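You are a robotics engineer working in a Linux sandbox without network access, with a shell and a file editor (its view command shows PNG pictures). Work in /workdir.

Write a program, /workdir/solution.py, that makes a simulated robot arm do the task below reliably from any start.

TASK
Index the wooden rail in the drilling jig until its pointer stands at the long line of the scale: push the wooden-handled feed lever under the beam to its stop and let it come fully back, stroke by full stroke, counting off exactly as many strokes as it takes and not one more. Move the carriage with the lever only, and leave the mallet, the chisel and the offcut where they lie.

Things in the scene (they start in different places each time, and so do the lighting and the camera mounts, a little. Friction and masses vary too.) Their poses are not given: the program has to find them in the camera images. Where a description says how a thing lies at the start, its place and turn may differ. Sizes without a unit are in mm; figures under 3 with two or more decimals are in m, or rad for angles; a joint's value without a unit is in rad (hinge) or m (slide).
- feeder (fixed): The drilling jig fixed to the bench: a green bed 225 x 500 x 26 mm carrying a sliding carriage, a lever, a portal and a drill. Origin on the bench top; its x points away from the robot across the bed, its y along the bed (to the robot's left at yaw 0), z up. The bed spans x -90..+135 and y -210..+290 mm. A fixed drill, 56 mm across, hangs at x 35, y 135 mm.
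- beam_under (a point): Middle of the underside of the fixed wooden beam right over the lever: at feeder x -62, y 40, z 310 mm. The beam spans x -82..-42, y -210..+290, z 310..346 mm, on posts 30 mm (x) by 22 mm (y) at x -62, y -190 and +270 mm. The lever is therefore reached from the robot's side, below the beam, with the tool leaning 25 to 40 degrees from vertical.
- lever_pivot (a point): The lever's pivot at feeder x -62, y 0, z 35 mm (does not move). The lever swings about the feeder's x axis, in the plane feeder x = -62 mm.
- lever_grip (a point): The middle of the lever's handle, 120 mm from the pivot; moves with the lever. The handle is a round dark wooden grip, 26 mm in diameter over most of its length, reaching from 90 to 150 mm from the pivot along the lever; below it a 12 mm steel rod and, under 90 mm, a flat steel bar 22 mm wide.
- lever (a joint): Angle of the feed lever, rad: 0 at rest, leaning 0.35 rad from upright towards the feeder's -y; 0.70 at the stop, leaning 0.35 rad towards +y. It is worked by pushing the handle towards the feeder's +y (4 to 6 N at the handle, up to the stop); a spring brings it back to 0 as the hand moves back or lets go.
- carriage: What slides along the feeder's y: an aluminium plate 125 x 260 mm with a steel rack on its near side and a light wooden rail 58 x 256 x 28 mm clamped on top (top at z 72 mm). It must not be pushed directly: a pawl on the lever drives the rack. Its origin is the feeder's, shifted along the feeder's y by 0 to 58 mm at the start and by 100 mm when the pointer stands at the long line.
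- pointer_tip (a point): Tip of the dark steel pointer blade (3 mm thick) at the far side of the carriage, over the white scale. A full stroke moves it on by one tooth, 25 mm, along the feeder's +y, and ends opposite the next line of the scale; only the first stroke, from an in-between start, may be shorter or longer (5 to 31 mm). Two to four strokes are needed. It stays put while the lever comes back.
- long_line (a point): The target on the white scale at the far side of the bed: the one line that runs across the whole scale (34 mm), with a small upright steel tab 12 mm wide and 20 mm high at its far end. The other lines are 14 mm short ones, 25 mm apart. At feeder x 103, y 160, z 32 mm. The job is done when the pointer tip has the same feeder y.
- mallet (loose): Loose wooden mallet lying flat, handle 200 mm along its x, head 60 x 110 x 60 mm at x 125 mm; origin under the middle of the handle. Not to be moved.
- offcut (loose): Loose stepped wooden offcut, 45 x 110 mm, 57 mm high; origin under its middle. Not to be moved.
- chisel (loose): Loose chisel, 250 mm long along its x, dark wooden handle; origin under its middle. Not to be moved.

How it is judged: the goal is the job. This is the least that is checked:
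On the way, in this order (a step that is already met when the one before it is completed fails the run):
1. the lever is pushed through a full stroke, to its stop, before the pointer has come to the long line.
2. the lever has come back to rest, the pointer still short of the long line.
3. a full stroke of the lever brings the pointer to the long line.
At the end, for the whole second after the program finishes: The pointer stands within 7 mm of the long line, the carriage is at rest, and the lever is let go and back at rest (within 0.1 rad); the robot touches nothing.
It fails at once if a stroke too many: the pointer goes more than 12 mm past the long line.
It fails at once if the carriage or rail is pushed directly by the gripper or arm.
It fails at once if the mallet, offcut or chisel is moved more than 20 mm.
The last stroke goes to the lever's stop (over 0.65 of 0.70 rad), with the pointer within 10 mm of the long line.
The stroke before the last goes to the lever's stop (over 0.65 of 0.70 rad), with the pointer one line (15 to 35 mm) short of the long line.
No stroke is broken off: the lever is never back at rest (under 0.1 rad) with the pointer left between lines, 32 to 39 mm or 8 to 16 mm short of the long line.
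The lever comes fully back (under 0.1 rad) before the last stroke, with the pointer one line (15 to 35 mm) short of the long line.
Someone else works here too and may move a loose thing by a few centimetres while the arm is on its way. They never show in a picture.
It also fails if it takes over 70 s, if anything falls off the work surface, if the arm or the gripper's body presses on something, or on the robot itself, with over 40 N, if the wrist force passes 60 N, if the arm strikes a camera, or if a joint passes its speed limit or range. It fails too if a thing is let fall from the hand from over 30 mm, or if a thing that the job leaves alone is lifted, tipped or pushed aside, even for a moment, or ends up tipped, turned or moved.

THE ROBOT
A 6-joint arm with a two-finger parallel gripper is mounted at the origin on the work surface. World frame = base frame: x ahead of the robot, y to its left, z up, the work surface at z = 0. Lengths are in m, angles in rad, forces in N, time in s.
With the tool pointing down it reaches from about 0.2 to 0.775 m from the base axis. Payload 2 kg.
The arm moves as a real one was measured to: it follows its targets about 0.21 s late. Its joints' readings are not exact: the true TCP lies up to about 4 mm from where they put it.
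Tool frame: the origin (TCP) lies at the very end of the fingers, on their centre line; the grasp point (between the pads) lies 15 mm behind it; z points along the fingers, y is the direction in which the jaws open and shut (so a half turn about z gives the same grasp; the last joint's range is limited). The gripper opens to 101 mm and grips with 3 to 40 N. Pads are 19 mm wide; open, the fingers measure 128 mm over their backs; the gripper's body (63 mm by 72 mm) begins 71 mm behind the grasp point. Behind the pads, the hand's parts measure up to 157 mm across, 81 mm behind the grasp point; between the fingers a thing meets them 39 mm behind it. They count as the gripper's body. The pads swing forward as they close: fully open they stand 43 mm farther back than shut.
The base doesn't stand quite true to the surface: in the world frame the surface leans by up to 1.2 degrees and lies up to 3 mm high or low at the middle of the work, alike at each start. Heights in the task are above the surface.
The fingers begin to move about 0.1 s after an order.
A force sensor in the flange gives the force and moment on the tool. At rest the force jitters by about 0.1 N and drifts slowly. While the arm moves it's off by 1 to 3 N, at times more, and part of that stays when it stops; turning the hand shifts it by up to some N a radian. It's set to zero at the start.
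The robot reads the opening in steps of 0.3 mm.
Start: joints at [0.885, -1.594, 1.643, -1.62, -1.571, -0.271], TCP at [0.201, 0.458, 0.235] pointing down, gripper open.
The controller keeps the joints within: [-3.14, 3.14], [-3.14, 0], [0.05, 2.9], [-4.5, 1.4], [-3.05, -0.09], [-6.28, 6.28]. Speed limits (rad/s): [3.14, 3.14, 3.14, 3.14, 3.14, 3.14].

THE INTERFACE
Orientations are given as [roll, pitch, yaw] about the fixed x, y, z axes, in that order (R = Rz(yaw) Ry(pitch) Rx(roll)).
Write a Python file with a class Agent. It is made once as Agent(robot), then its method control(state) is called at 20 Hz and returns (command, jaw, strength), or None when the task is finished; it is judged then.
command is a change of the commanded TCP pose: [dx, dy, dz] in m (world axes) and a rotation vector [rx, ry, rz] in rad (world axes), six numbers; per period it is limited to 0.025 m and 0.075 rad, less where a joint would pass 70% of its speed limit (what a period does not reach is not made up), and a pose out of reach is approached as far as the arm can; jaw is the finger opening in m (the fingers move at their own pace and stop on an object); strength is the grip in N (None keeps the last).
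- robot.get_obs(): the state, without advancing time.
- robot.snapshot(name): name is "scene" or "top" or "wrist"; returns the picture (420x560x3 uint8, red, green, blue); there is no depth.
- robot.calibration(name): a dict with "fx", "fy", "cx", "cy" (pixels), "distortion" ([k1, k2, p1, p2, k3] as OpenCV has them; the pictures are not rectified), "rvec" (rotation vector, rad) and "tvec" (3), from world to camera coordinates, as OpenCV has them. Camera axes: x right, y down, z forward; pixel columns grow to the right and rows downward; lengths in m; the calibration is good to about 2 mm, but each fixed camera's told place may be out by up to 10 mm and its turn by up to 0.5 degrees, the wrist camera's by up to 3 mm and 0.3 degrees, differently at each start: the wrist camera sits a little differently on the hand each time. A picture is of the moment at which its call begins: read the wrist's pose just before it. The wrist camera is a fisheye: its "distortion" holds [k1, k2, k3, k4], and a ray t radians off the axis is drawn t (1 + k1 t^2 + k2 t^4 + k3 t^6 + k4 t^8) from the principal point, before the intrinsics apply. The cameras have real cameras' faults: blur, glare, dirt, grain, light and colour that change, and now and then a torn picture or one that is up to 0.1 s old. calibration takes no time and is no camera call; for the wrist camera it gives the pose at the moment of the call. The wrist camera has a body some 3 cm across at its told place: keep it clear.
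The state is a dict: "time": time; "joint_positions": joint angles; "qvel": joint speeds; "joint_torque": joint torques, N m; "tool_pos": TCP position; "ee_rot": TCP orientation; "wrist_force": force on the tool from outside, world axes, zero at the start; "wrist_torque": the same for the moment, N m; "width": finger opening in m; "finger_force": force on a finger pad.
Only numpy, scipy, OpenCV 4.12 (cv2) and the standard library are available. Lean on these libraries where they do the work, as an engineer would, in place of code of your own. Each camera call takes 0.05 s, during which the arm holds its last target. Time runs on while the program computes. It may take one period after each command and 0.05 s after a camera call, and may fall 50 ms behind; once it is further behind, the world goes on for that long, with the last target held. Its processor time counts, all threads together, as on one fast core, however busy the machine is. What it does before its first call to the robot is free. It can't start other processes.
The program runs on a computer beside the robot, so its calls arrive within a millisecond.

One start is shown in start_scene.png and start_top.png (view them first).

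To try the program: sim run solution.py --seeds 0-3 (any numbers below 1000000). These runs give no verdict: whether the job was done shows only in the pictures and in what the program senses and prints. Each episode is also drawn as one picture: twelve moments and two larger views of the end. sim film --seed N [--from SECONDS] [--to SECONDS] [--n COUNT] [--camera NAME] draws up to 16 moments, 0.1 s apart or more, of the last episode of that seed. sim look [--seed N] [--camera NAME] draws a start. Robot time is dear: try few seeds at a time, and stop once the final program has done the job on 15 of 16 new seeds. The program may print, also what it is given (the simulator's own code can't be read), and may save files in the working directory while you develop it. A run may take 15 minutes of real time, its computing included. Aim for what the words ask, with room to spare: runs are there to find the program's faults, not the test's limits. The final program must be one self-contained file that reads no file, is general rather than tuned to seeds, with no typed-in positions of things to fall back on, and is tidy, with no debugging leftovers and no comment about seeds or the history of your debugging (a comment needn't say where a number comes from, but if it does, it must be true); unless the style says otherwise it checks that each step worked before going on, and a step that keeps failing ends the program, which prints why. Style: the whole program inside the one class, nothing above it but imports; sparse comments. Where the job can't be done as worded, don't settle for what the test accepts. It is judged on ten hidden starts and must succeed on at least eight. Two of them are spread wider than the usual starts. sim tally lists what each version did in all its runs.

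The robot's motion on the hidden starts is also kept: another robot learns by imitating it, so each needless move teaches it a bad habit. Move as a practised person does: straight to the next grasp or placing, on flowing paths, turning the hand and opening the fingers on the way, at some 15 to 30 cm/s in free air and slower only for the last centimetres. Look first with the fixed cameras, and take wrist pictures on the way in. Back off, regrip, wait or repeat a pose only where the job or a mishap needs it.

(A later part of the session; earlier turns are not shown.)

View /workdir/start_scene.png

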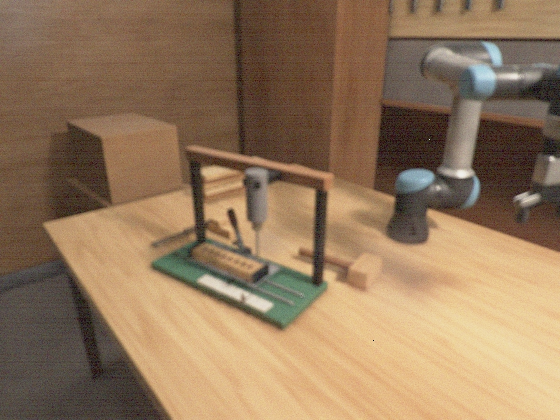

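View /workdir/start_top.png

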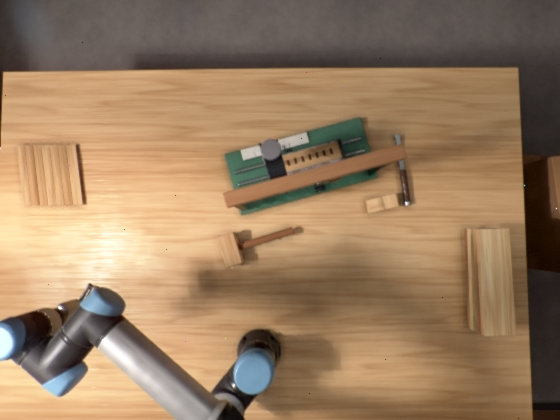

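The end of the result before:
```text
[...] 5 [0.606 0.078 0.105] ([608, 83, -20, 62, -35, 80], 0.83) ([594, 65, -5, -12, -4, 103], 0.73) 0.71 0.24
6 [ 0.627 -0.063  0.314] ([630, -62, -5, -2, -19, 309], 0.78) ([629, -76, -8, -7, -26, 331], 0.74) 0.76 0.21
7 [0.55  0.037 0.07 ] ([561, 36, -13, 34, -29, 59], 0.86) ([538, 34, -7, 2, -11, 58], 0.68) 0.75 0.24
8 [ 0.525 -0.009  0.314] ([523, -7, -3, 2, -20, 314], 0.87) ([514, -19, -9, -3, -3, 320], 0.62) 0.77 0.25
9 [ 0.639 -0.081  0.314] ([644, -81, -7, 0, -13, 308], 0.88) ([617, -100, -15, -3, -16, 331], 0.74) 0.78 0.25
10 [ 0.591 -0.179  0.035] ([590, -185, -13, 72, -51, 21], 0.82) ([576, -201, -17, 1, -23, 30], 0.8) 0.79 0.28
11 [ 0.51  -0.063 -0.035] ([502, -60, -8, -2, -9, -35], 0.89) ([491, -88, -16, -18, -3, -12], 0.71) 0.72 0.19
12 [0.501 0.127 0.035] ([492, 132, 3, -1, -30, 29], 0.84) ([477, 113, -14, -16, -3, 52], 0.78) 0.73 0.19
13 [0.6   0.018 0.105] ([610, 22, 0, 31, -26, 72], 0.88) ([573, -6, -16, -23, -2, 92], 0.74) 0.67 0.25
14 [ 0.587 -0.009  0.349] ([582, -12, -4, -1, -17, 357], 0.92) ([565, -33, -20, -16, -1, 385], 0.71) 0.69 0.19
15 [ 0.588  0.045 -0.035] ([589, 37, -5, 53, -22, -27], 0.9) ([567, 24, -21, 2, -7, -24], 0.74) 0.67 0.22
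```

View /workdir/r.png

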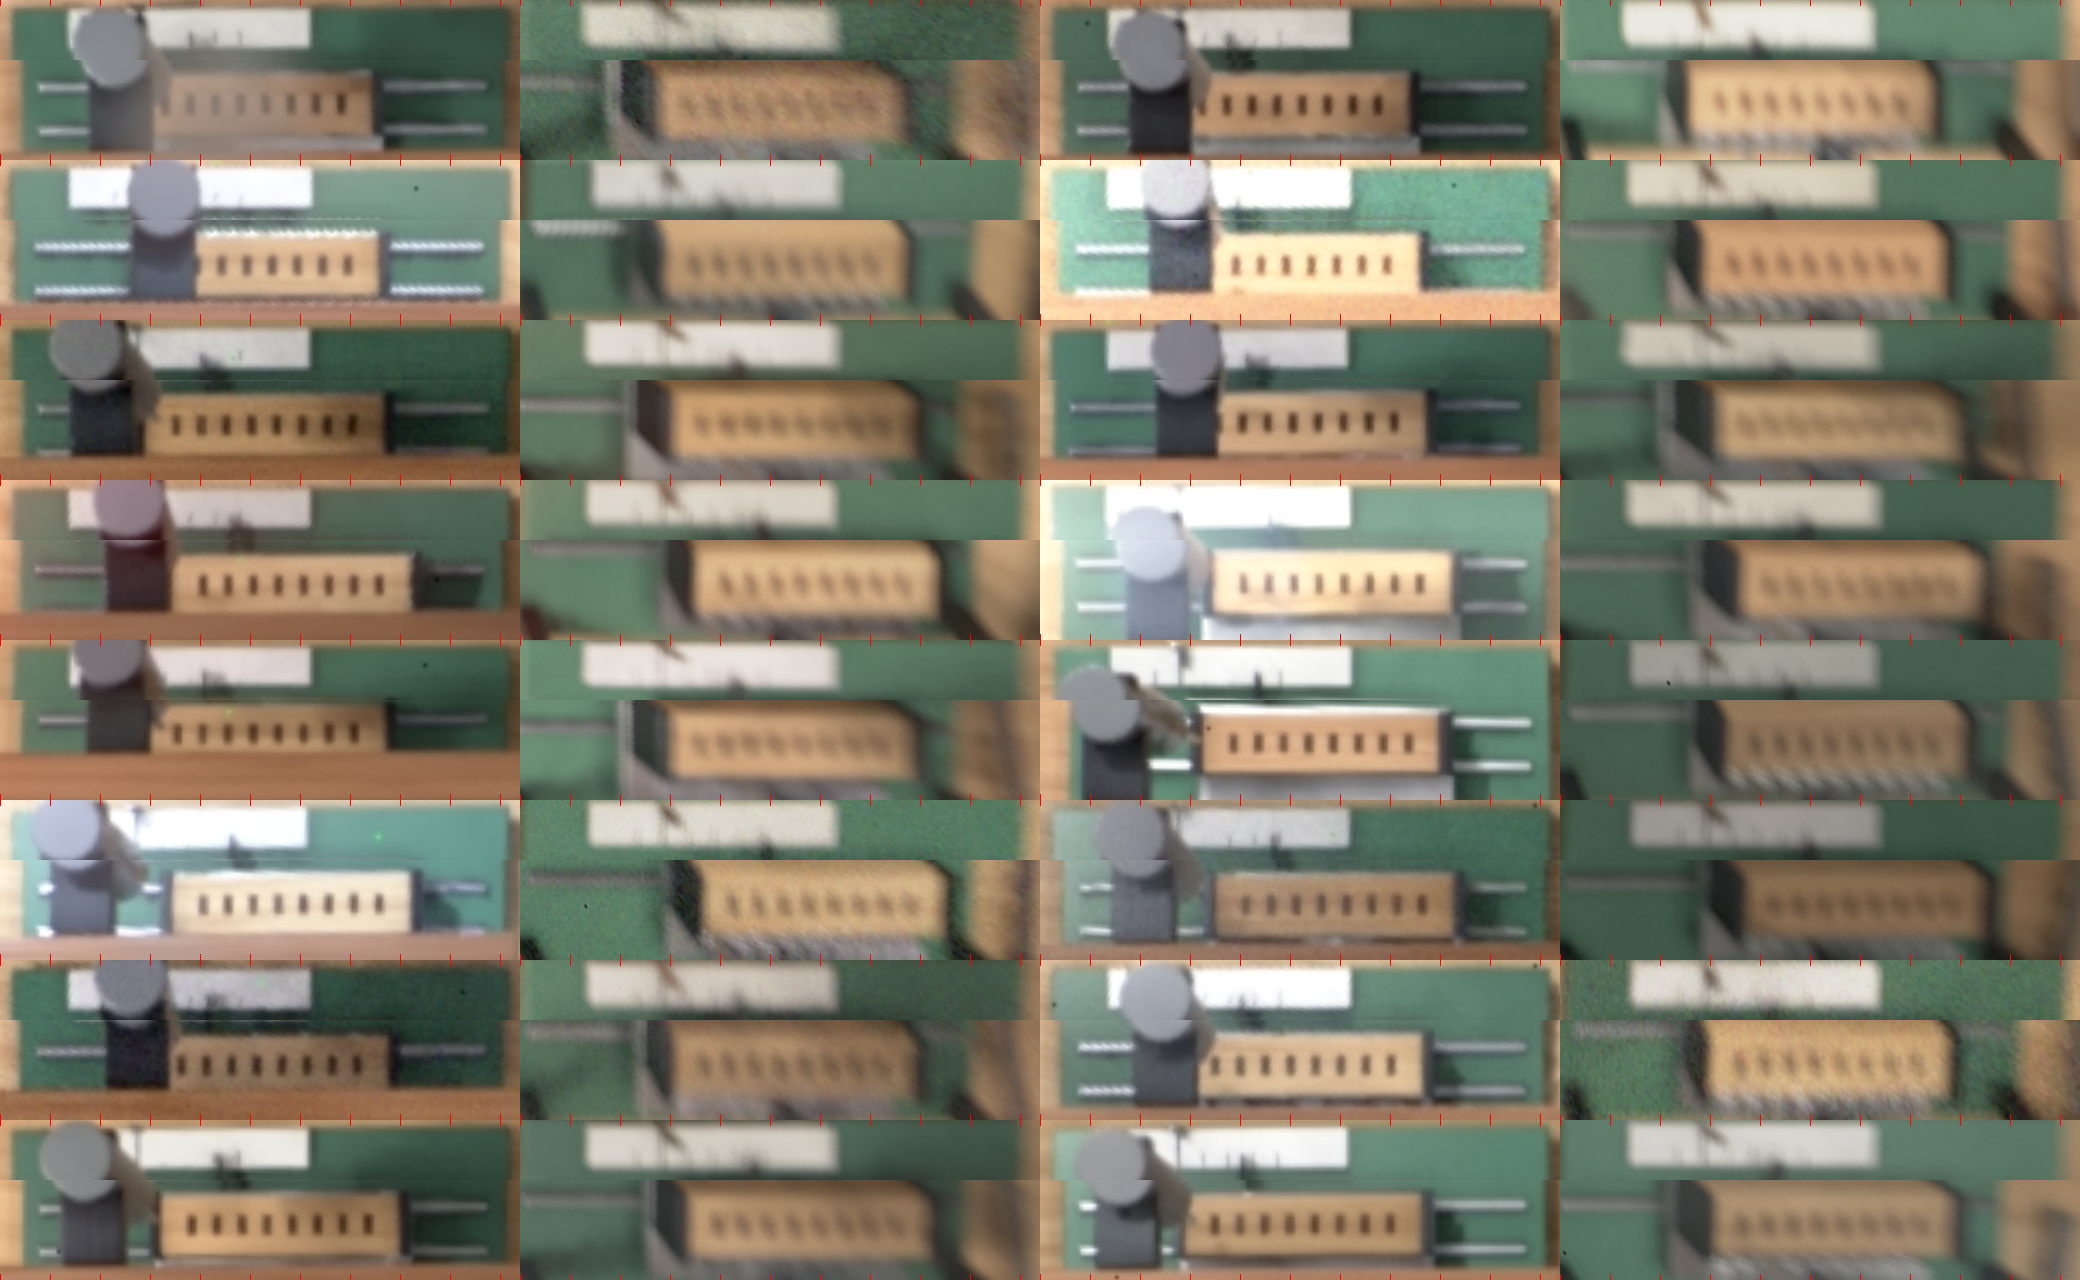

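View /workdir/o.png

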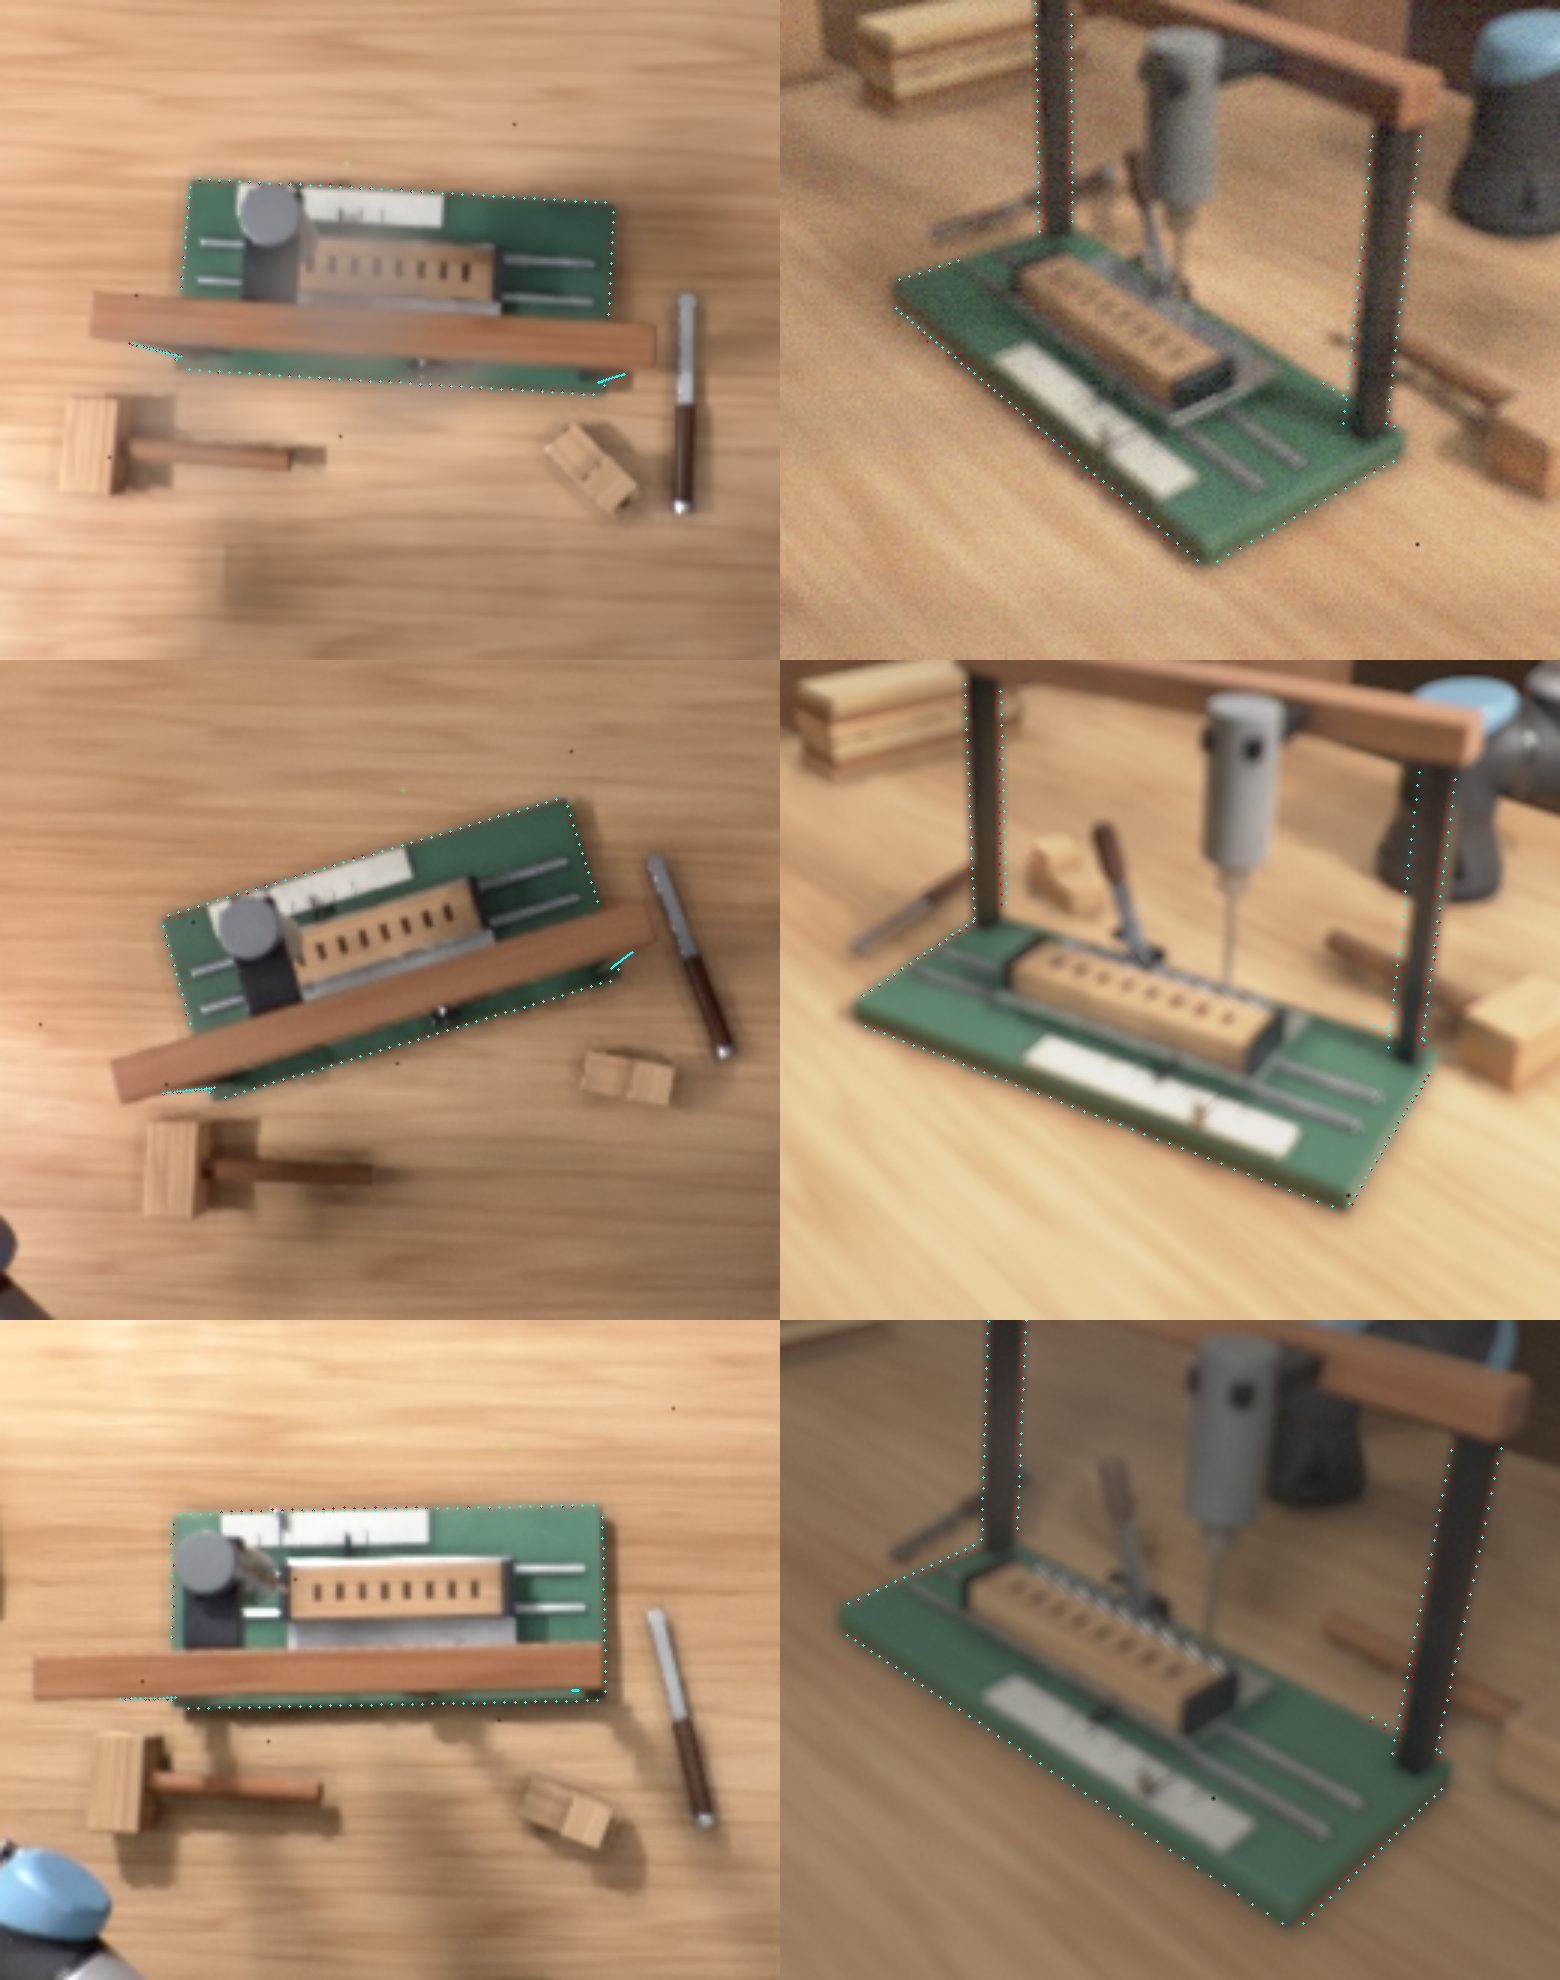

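```bash
cd /workdir; cat > solution.py <<'E'
import cv2
import numpy as np
from scipy.interpolate import BPoly
from scipy.spatial.transform import Rotation


class Agent:
    """Works the feed lever with the side of the shut fingers, reading the rail after each stroke.

    A jig pose is [x, y, z, roll, pitch, yaw] in the world; all other places are in the jig's frame.
    """

    # Boxes: low corner, high corner.
    BED = np.array([-90, -210, 0, 135, 290, 26]) / 1e3
    POSTS = np.array([[-77, -201, 26, -47, -179, 310], [-77, 259, 26, -47, 281, 310]]) / 1e3
    BEAM_AND_DRILL = np.array([[-82, -210, 310, -42, 290, 346], [5, 105, 150, 65, 165, 330],
                               [25, 125, 75, 45, 145, 150], [-45, 100, 270, 35, 170, 320]]) / 1e3
    CARRIAGE_AND_LEVER = np.array([[-45, -140, 26, 80, 190, 72], [-80, -70, 26, -45, 25, 185]]) / 1e3
    HAND = np.array([[-25, -45, -90, 25, 45, 5], [-45, -55, -330, 45, 55, -80]]) / 1e3  # tool frame

    PITCH, TARGET = 0.025, 0.100
    RAIL_ENDS, RAIL_TOP = (-0.121, 0.116), 0.072  # bare wood between the clamps, at carriage travel 0

    LEAN = np.radians(35)
    PUSH_X, PUSH_Z = -0.054, 0.140  # the fingertips' line, just past the handle's axis
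    CLEAR_Y, STOP_Y = -0.086, 0.014
    STOP_FORCE, BUMP_FORCE = 12.0, 20.0
    ACCEL, CREEP = 0.5, 0.015

    def __init__(self, robot):
        cv2.setNumThreads(1)
        self.robot = robot
        self.linear = ((np.arange(256) / 255) ** 2.2).astype(np.float32)
        self.steps = self.work()

    def control(self, state):
        self.state = state
        try:
            return next(self.steps, None)
        except RuntimeError as error:
            print("Giving up:", error)
            return None

    # ---- the job ----

    def work(self):
        self.locate_jig()
        travel = self.read_rail()
        print(f"Carriage starts {1e3 * (self.TARGET - travel):.0f} mm short of the long line.")
        yield from self.approach()
        failures = 0
        while travel < self.TARGET - self.PITCH / 2:
            at_stop = yield from self.push()
            readings = {}
            yield from self.move([self.on_line(self.CLEAR_Y)], 0.15, 0.0, self.glances(readings))
            before, travel = travel, self.read_rail(readings)
            line = self.PITCH * round(travel / self.PITCH)
            print(f"Stroke: stop felt {at_stop}, {1e3 * (self.TARGET - travel):.0f} mm to go.")
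            if at_stop and abs(travel - line) < 0.007 and line > before:
                travel = line
            else:
                failures += 1
                if failures > 2:
                    break
        yield from self.withdraw()
        if abs(self.read_rail() - self.TARGET) > 0.007:
            raise RuntimeError("the strokes did not bring the pointer to the long line")
        print("The pointer stands at the long line.")

    def approach(self):
        self.state = self.robot.get_obs()
        self.clock = self.state["time"]
        self.sent_pos = np.array(self.state["tool_pos"])
        self.sent_rot = self.start_rot = Rotation.from_euler("xyz", self.state["ee_rot"])
        self.place = self.to_jig(self.jig, self.sent_pos)
        self.speed, self.turned, self.stop_y = 0.0, 0.0, None
        self.zero = np.zeros(3)
        self.sightings = []
        via = [[-0.24, 0.24, 0.22], [-0.22, -0.13, 0.20], self.on_line(-0.13), self.on_line(self.CLEAR_Y)]
        yield from self.move(via, 0.28, 0.05, self.wrist_looks())

    def push(self):
        """One stroke: briskly to near the stop, then creeping until the stop is felt."""
        self.zero = np.array(self.state["wrist_force"])
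        near = self.STOP_Y - 0.008 if self.stop_y is None else self.stop_y - 0.003
        yield from self.move([self.on_line(near)], 0.15, self.CREEP)
        while self.place[1] < self.STOP_Y + 0.025:
            force = self.rotation(self.jig).inv().apply(self.state["wrist_force"] - self.zero)
            if -force[1] > self.STOP_FORCE:
                self.stop_y = self.to_jig(self.jig, self.state["tool_pos"])[1]
                self.speed = 0.0
                return True
            self.place = self.place + [0, self.CREEP * self.tick(), 0]
            yield self.command()
        self.speed = 0.0
        return False

    def withdraw(self):
        back = self.place + 0.07 * np.array([-np.sin(self.LEAN), -0.1, np.cos(self.LEAN)])
        yield from self.move([back], 0.2, 0.0)
        for _ in range(5):
            yield self.command()

    # ---- motion ----

    def on_line(self, y):
        return np.array([self.PUSH_X, y, self.PUSH_Z])

    def tick(self):
        now = self.robot.get_obs()["time"]
        dt, self.clock = np.clip(now - self.clock, 0.05, 0.1), now
        return dt

    def move(self, via, top_speed, end_speed, chores=()):
        """Follow a Bezier curve from the present place, doing one of the chores per period."""
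        points = BPoly(np.vstack([self.place, *via])[:, None], [0, 1])(np.linspace(0, 1, 200))
        along = np.r_[0, np.cumsum(np.linalg.norm(np.diff(points, axis=0), axis=1))]
        chores = iter(chores)
        self.left = along[-1]
        while self.left > 0:
            next(chores, None)
            dt = self.tick()
            braking = np.sqrt(end_speed ** 2 + 2 * self.ACCEL * self.left + (self.ACCEL * dt) ** 2) - self.ACCEL * dt
            self.speed = min(top_speed, self.speed + self.ACCEL * dt, max(braking, end_speed, 0.01))
            self.left -= self.speed * dt
            self.place = np.array([np.interp(along[-1] - self.left, along, axis) for axis in points.T])
            self.turned = max(self.turned, min(1.0, 1.15 * (1 - self.left / along[-1])))
            yield self.command()

    def command(self):
        if self.sightings:
            self.jig = self.jig + 0.25 * (np.median(self.sightings[-5:], axis=0) - self.jig)
        # The wrist camera rides on the jig's +y side, where it stays clear of the beam.
        working = self.rotation(self.jig) * Rotation.from_euler("xzy", [np.pi, np.pi / 2, -self.LEAN])
        share = self.turned ** 2 * (3 - 2 * self.turned)
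        rot = Rotation.from_rotvec(share * (working * self.start_rot.inv()).as_rotvec()) * self.start_rot
        shift = self.to_world(self.jig, self.place) - self.sent_pos
        turn = (rot * self.sent_rot.inv()).as_rotvec()
        scale = 1 / max(1.0, np.linalg.norm(shift) / 0.024, np.linalg.norm(turn) / 0.07)
        self.sent_pos = self.sent_pos + scale * shift
        self.sent_rot = Rotation.from_rotvec(scale * turn) * self.sent_rot
        return scale * np.r_[shift, turn], 0.0, 30.0

    # ---- geometry ----

    @staticmethod
    def rotation(pose):
        return Rotation.from_euler("xyz", pose[3:])

    def to_world(self, pose, points):
        return points @ self.rotation(pose).as_matrix().T + pose[:3]

    def to_jig(self, pose, points):
        return (points - pose[:3]) @ self.rotation(pose).as_matrix()

    @staticmethod
    def eye(cal):
        return -Rotation.from_rotvec(cal["rvec"]).inv().apply(cal["tvec"])

    @staticmethod
    def project(cal, points):
        matrix = np.array([[cal["fx"], 0, cal["cx"]], [0, cal["fy"], cal["cy"]], [0, 0, 1]])
        model = cv2.fisheye if len(cal["distortion"]) == 4 else cv2
        pixels, _ = model.projectPoints(np.ascontiguousarray(points.reshape(-1, 1, 3)), np.array(cal["rvec"]),
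                                        np.array(cal["tvec"]), matrix, np.array(cal["distortion"]))
        return pixels.reshape(*points.shape[:-1], 2)

    @staticmethod
    def sample(image, pixels):
        return cv2.remap(image, pixels.astype(np.float32), None, cv2.INTER_LINEAR)

    @staticmethod
    def hidden(points, eye, boxes):
        start = points[..., None, :]
        ray = eye - start + 1e-9
        a, b = (boxes[:, :3] - start) / ray, (boxes[:, 3:] - start) / ray
        enter, leave = np.minimum(a, b).max(-1), np.maximum(a, b).min(-1)
        return ((leave > np.maximum(enter, 0.004)) & (enter < 1)).any(-1)

    @staticmethod
    def outline(box, eye, step=0.014):
        """Rows of [point, tangent, outward direction] along the long edges of a box's silhouette."""
        rows, unit = [np.empty((0, 9))], np.eye(3)
        facing = np.r_[eye < box[:3], eye > box[3:]]
        for k in np.flatnonzero(box[3:] - box[:3] > 0.04):
            i, j = (k + 1) % 3, (k + 2) % 3
            for a, b in ((i, j), (i, j + 3), (i + 3, j), (i + 3, j + 3)):
                if facing[a] != facing[b]:
                    run = np.arange(box[k] + 0.01, box[k + 3] - 0.009, step)[:, None]
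                    outward = np.sign(a - 2.5) * unit[i] + np.sign(b - 2.5) * unit[j]
                    points = run * unit[k] + box[a] * unit[i] + box[b] * unit[j]
                    rows.append(np.hstack([points, np.tile(np.r_[unit[k], outward], (len(run), 1))]))
        return np.vstack(rows)

    # ---- seeing ----

    def picture(self, name, count=1):
        shots = [self.robot.snapshot(name) for _ in range(count)]
        if count == 3:
            a, b, c = shots
            shots = [np.maximum(np.minimum(a, b), np.minimum(np.maximum(a, b), c))]
        return cv2.GaussianBlur(cv2.LUT(shots[0], self.linear), (3, 3), 0.7)

    def locate_jig(self):
        # Each fixed camera keeps its own fit, so that its mounting error drops out of the rail reading.
        for _ in range(3):
            views = {name: (self.picture(name, 3), self.robot.calibration(name)) for name in ("top", "scene")}
            guess = self.search_bed(views.values())
            fits = {name: self.fit_jig(*view, guess, (9, 6, 4, 3)) for name, view in views.items()}
            self.fixed = {name: (views[name][1], pose) for name, (pose, match) in fits.items() if match > 0.45}
            if self.fixed:
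                self.jig = np.mean([pose for _, pose in self.fixed.values()], axis=0)
                return
        raise RuntimeError("the jig was not found in the fixed cameras")

    def search_bed(self, views, cell=0.01):
        """Rough pose: the bed-sized rectangle that best covers the green seen on the bench."""
        grid = np.stack(np.meshgrid(np.arange(0.0, 1.15, cell), np.arange(-0.7, 0.7, cell), 0.02, indexing="ij"), -1)[:, :, 0]
        green = 0
        for image, cal in views:
            colour = self.sample(image, self.project(cal, grid))
            green = green + np.clip(5 * (colour[..., 1] - colour[..., 0]) / (colour[..., :2].sum(-1) + 0.01), 0, 1)
        middle, half = (self.BED[3:] + self.BED[:3]) / 2, (self.BED[3:] - self.BED[:3]) / 2
        u, v = np.mgrid[-32:33, -32:33] * cell
        found = []
        for yaw in np.radians(np.arange(-60, 61, 3)):
            outside = np.maximum(abs(u * np.cos(yaw) + v * np.sin(yaw)) - half[0],
                                 abs(v * np.cos(yaw) - u * np.sin(yaw)) - half[1])
            template = np.interp(outside, [-0.005, 0.005, 0.025, 0.035], [1, -1, -1, 0]).astype(np.float32)
            _, score, _, (j, i) = cv2.minMaxLoc(cv2.matchTemplate(green, template, cv2.TM_CCORR))
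            found.append([score, *grid[i + 32, j + 32, :2], 0, 0, 0, yaw])
        pose = np.array(max(found)[1:])
        pose[:3] = self.to_world(pose, -middle * [1, 1, 0])
        return pose

    def fit_jig(self, image, cal, guess, reaches, tool=None):
        """Pull the outlines of bed and posts onto the picture's edges; returns pose and share matched."""
        eye = self.to_jig(guess, self.eye(cal))
        bed = self.outline(self.BED, eye)
        edges = np.vstack([bed] + [self.outline(post, eye) for post in self.POSTS])
        # The bed is greener than what surrounds it, the posts are darker.
        contrast = np.where(np.arange(len(edges))[:, None] < len(bed), [-1, 1, 0], [-0.3, -0.3, 0])
        solids = np.vstack([self.BED, self.POSTS, self.BEAM_AND_DRILL, self.CARRIAGE_AND_LEVER])
        seen = ~self.hidden(edges[:, :3], eye, solids)
        if tool is not None:
            seen &= ~self.hidden(self.to_jig(tool, self.to_world(guess, edges[:, :3])),
                                 self.to_jig(tool, self.eye(cal)), self.HAND)
        edges, contrast = edges[seen], contrast[seen]
        if len(edges) < 30:
            return guess, 0.0
        points, pose = edges[:, :3], guess.copy()
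        spread = np.array([0.03, 0.03, 0.003, 0.006, 0.006, 0.08])
        for reach in reaches:
            probes = [self.to_world(pose, points + 1e-3 * d) for d in (0, edges[:, 3:6], edges[:, 6:])]
            probes += [self.to_world(pose + 1e-4 * d, points) for d in np.eye(6)]
            pixels, ahead, beside, *nudged = self.project(cal, np.stack(probes))
            normal = (ahead - pixels)[:, ::-1] * [1, -1]
            normal *= (np.sign(((beside - pixels) * normal).sum(1)) / np.linalg.norm(normal, axis=1))[:, None]
            slope = ((np.array(nudged) - pixels) * normal).sum(2).T / 1e-4
            offsets = np.arange(-reach, reach + 0.1, 0.25)
            strips = self.sample(image, pixels[:, None] + offsets[:, None] * normal[:, None])
            profile = (strips * contrast[:, None]).sum(2)
            drop = profile[:, :-6] - profile[:, 6:]
            peak = drop.argmax(1)
            clear = (drop.max(1) > 0.03 * strips.mean((1, 2)) + 0.002) & (peak > 0) & (peak < drop.shape[1] - 1)
            gap, step = offsets[peak + 3], np.zeros(6)
            for scale in reach / np.array([1, 2, 4, 4, 4]):
                weight = clear / (1 + ((gap - slope @ step) / scale) ** 2)
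                step = np.linalg.solve(slope.T * weight @ slope + np.diag(spread ** -2),
                                       slope.T * weight @ gap + (guess - pose) / spread ** 2)
            pose += step
        return pose, np.mean(clear & (abs(gap - slope @ step) < 1))

    def wrist_looks(self):
        while True:
            if 0.02 < self.left < 0.30:
                state, cal = self.robot.get_obs(), self.robot.calibration("wrist")
                tool = np.r_[state["tool_pos"], state["ee_rot"]]
                pose, match = self.fit_jig(self.picture("wrist"), cal, self.jig, (12, 6, 3), tool)
                if match > 0.45:
                    self.sightings.append(pose)
                yield
            yield

    def glances(self, readings):
        for name in self.fixed:
            yield
            readings[name] = self.rail_travel(name)
            yield

    def read_rail(self, readings=None):
        for _ in range(4):
            readings = readings or {name: self.rail_travel(name) for name in self.fixed}
            values = [value for value in readings.values() if value is not None]
            if values and np.ptp(values) < 0.008:
                return np.mean(values)
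            readings = None
        raise RuntimeError("the cameras give no consistent reading of the rail")

    def rail_travel(self, name):
        """Carriage travel from where the rail's light wood meets its dark clamps; None if unclear."""
        cal, pose = self.fixed[name]
        ys = np.arange(-0.17, 0.28, 0.002)
        grid = np.stack(np.meshgrid(np.linspace(0.018, 0.056, 6), ys, self.RAIL_TOP, indexing="ij"), -1)[:, :, 0]
        colour = self.sample(self.picture(name), self.project(cal, self.to_world(pose, grid)))
        seen = ~self.hidden(grid, self.to_jig(pose, self.eye(cal)), self.BEAM_AND_DRILL)
        wood = (colour[..., 0] * seen).sum(0) / np.maximum(seen.sum(0), 1)
        travels = np.arange(-0.012, 0.135, 0.0005)
        across = np.arange(-0.011, 0.012, 0.002)
        score = 0
        for end, inward in zip(self.RAIL_ENDS, (1, -1)):
            at = travels[:, None] + end + across
            usable = np.interp(at, ys, seen.any(0)).min(1) > 0.99
            score = score + usable * (np.interp(at, ys, wood) @ np.sign(inward * across))
        best = score.argmax()
        rival = score[abs(travels - travels[best]) > 0.015].max()
        return travels[best] if score[best] > 1.5 * max(rival, 1e-3) else None
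E
cat > off.py <<'E'
import pickle,time,numpy as np,sys
from solution import Agent
class Fake:
    def __init__(s,d): s.d=d;s.k=0
    def snapshot(s,n): s.k+=1;return s.d[n][s.k%len(s.d[n])]
    def calibration(s,n): return s.d[n+'_c']
    def get_obs(s): return s.d['st']
class A(Agent):
    def fit_jig(s,*a):
        r=super().fit_jig(*a);print(np.round(r[0]*1e3).astype(int),round(r[1],2),end=' ');return r
if __name__=='__main__':
  for i in range(16):
    a=A(Fake(pickle.load(open(f'data/s{i}.pkl','rb'))));t=time.process_time();print(i,end=' ');a.locate_jig();t1=time.process_time()
    print([None if (v:=a.rail_travel(n)) is None else round(float(v)*1e3,1) for n in a.fixed for _ in range(2)],round(t1-t,2),round((time.process_time()-t1)/4,3))
E
OPENBLAS_NUM_THREADS=1 python3 off.py
```

```text
0 [551 -75   6   2  -7 -52] 0.88 [548 -77   2   4  -2 -45] 0.71 [52.0, 52.0, 41.0, 41.0] 0.4 0.007
1 [ 616 -117   -1    0   -6  398] 0.88 [ 628 -133   -5    2   -4  406] 0.82 [46.0, 46.0, 44.0, 44.0] 0.38 0.007
2 [606 -15   6   6  -6  -8] 0.91 [594 -14  -6   5  -4  -5] 0.96 [None, None, 33.0, 33.0] 0.44 0.006
3 [645 -63   4   1  -8 346] 0.78 [644 -62  -2  -5  -6 359] 0.94 [12.0, 12.0, 10.0, 10.0] 0.39 0.007
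4 [664 -67   0   1  -2 -23] 0.88 [672 -74   5   1  -8  -6] 0.84 [None, None, 30.0, 30.0] 0.38 0.007
5 [605  82  -1   1  -5  78] 0.72 [602  72   2  -7  -3 100] 0.97 [6.0, 6.0, 1.0, 1.0] 0.44 0.007
6 [628 -63   6  -1  -7 311] 0.77 [642 -62   2  -7  -3 297] 0.67 [36.0, 36.0, 30.0, 30.0] 0.37 0.007
7 [558  34   4   2  -6  59] 0.84 [548  43   1   3  -3  50] 0.86 [15.0, 15.0, 15.0, 15.0] 0.41 0.007
8 [521  -9   7   2  -5 315] 0.8 [524 -10  -1  -5  -4 320] 0.81 [56.0, 56.0, 52.0, 52.0] 0.42 0.006
9 [643 -82   0   1  -7 312] 0.81 [625 -89  -5   3  -5 321] 0.94 [44.0, 44.0, 41.0, 41.0] 0.41 0.007
10 [ 586 -184    2    2    1   16] 0.84 [ 593 -178    0    7   -9   14] 0.93 [34.0, 34.0, 27.0, 27.0] 0.45 0.007
11 [501 -60  -1  -2   0 -34] 0.86 [506 -72  -1  -4  -3 -25] 0.94 [12.0, 12.0, 6.0, 6.0] 0.41 0.007
12 [493 134   1   0  -4  31] 0.74 [488 121  -4  -2  -8  38] 0.94 [22.0, 24.0, 21.0, 21.0] 0.42 0.007
13 [609  22   4   3 -11  73] 0.74 [586   9  -1  -5  -7  76] 0.97 [5.0, 6.0, 3.0, 4.0] 0.53 0.009
14 [582 -11   2   2 -12 360] 0.88 [578 -19  -7   4  -4 359] 0.87 [42.0, 42.0, 39.0, 39.0] 0.5 0.007
15 [588  39   1   1  -5 -28] 0.82 [578  35  -8   6  -2 -32] 0.92 [36.0, 36.0, 33.0, 34.0] 0.5 0.01
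```

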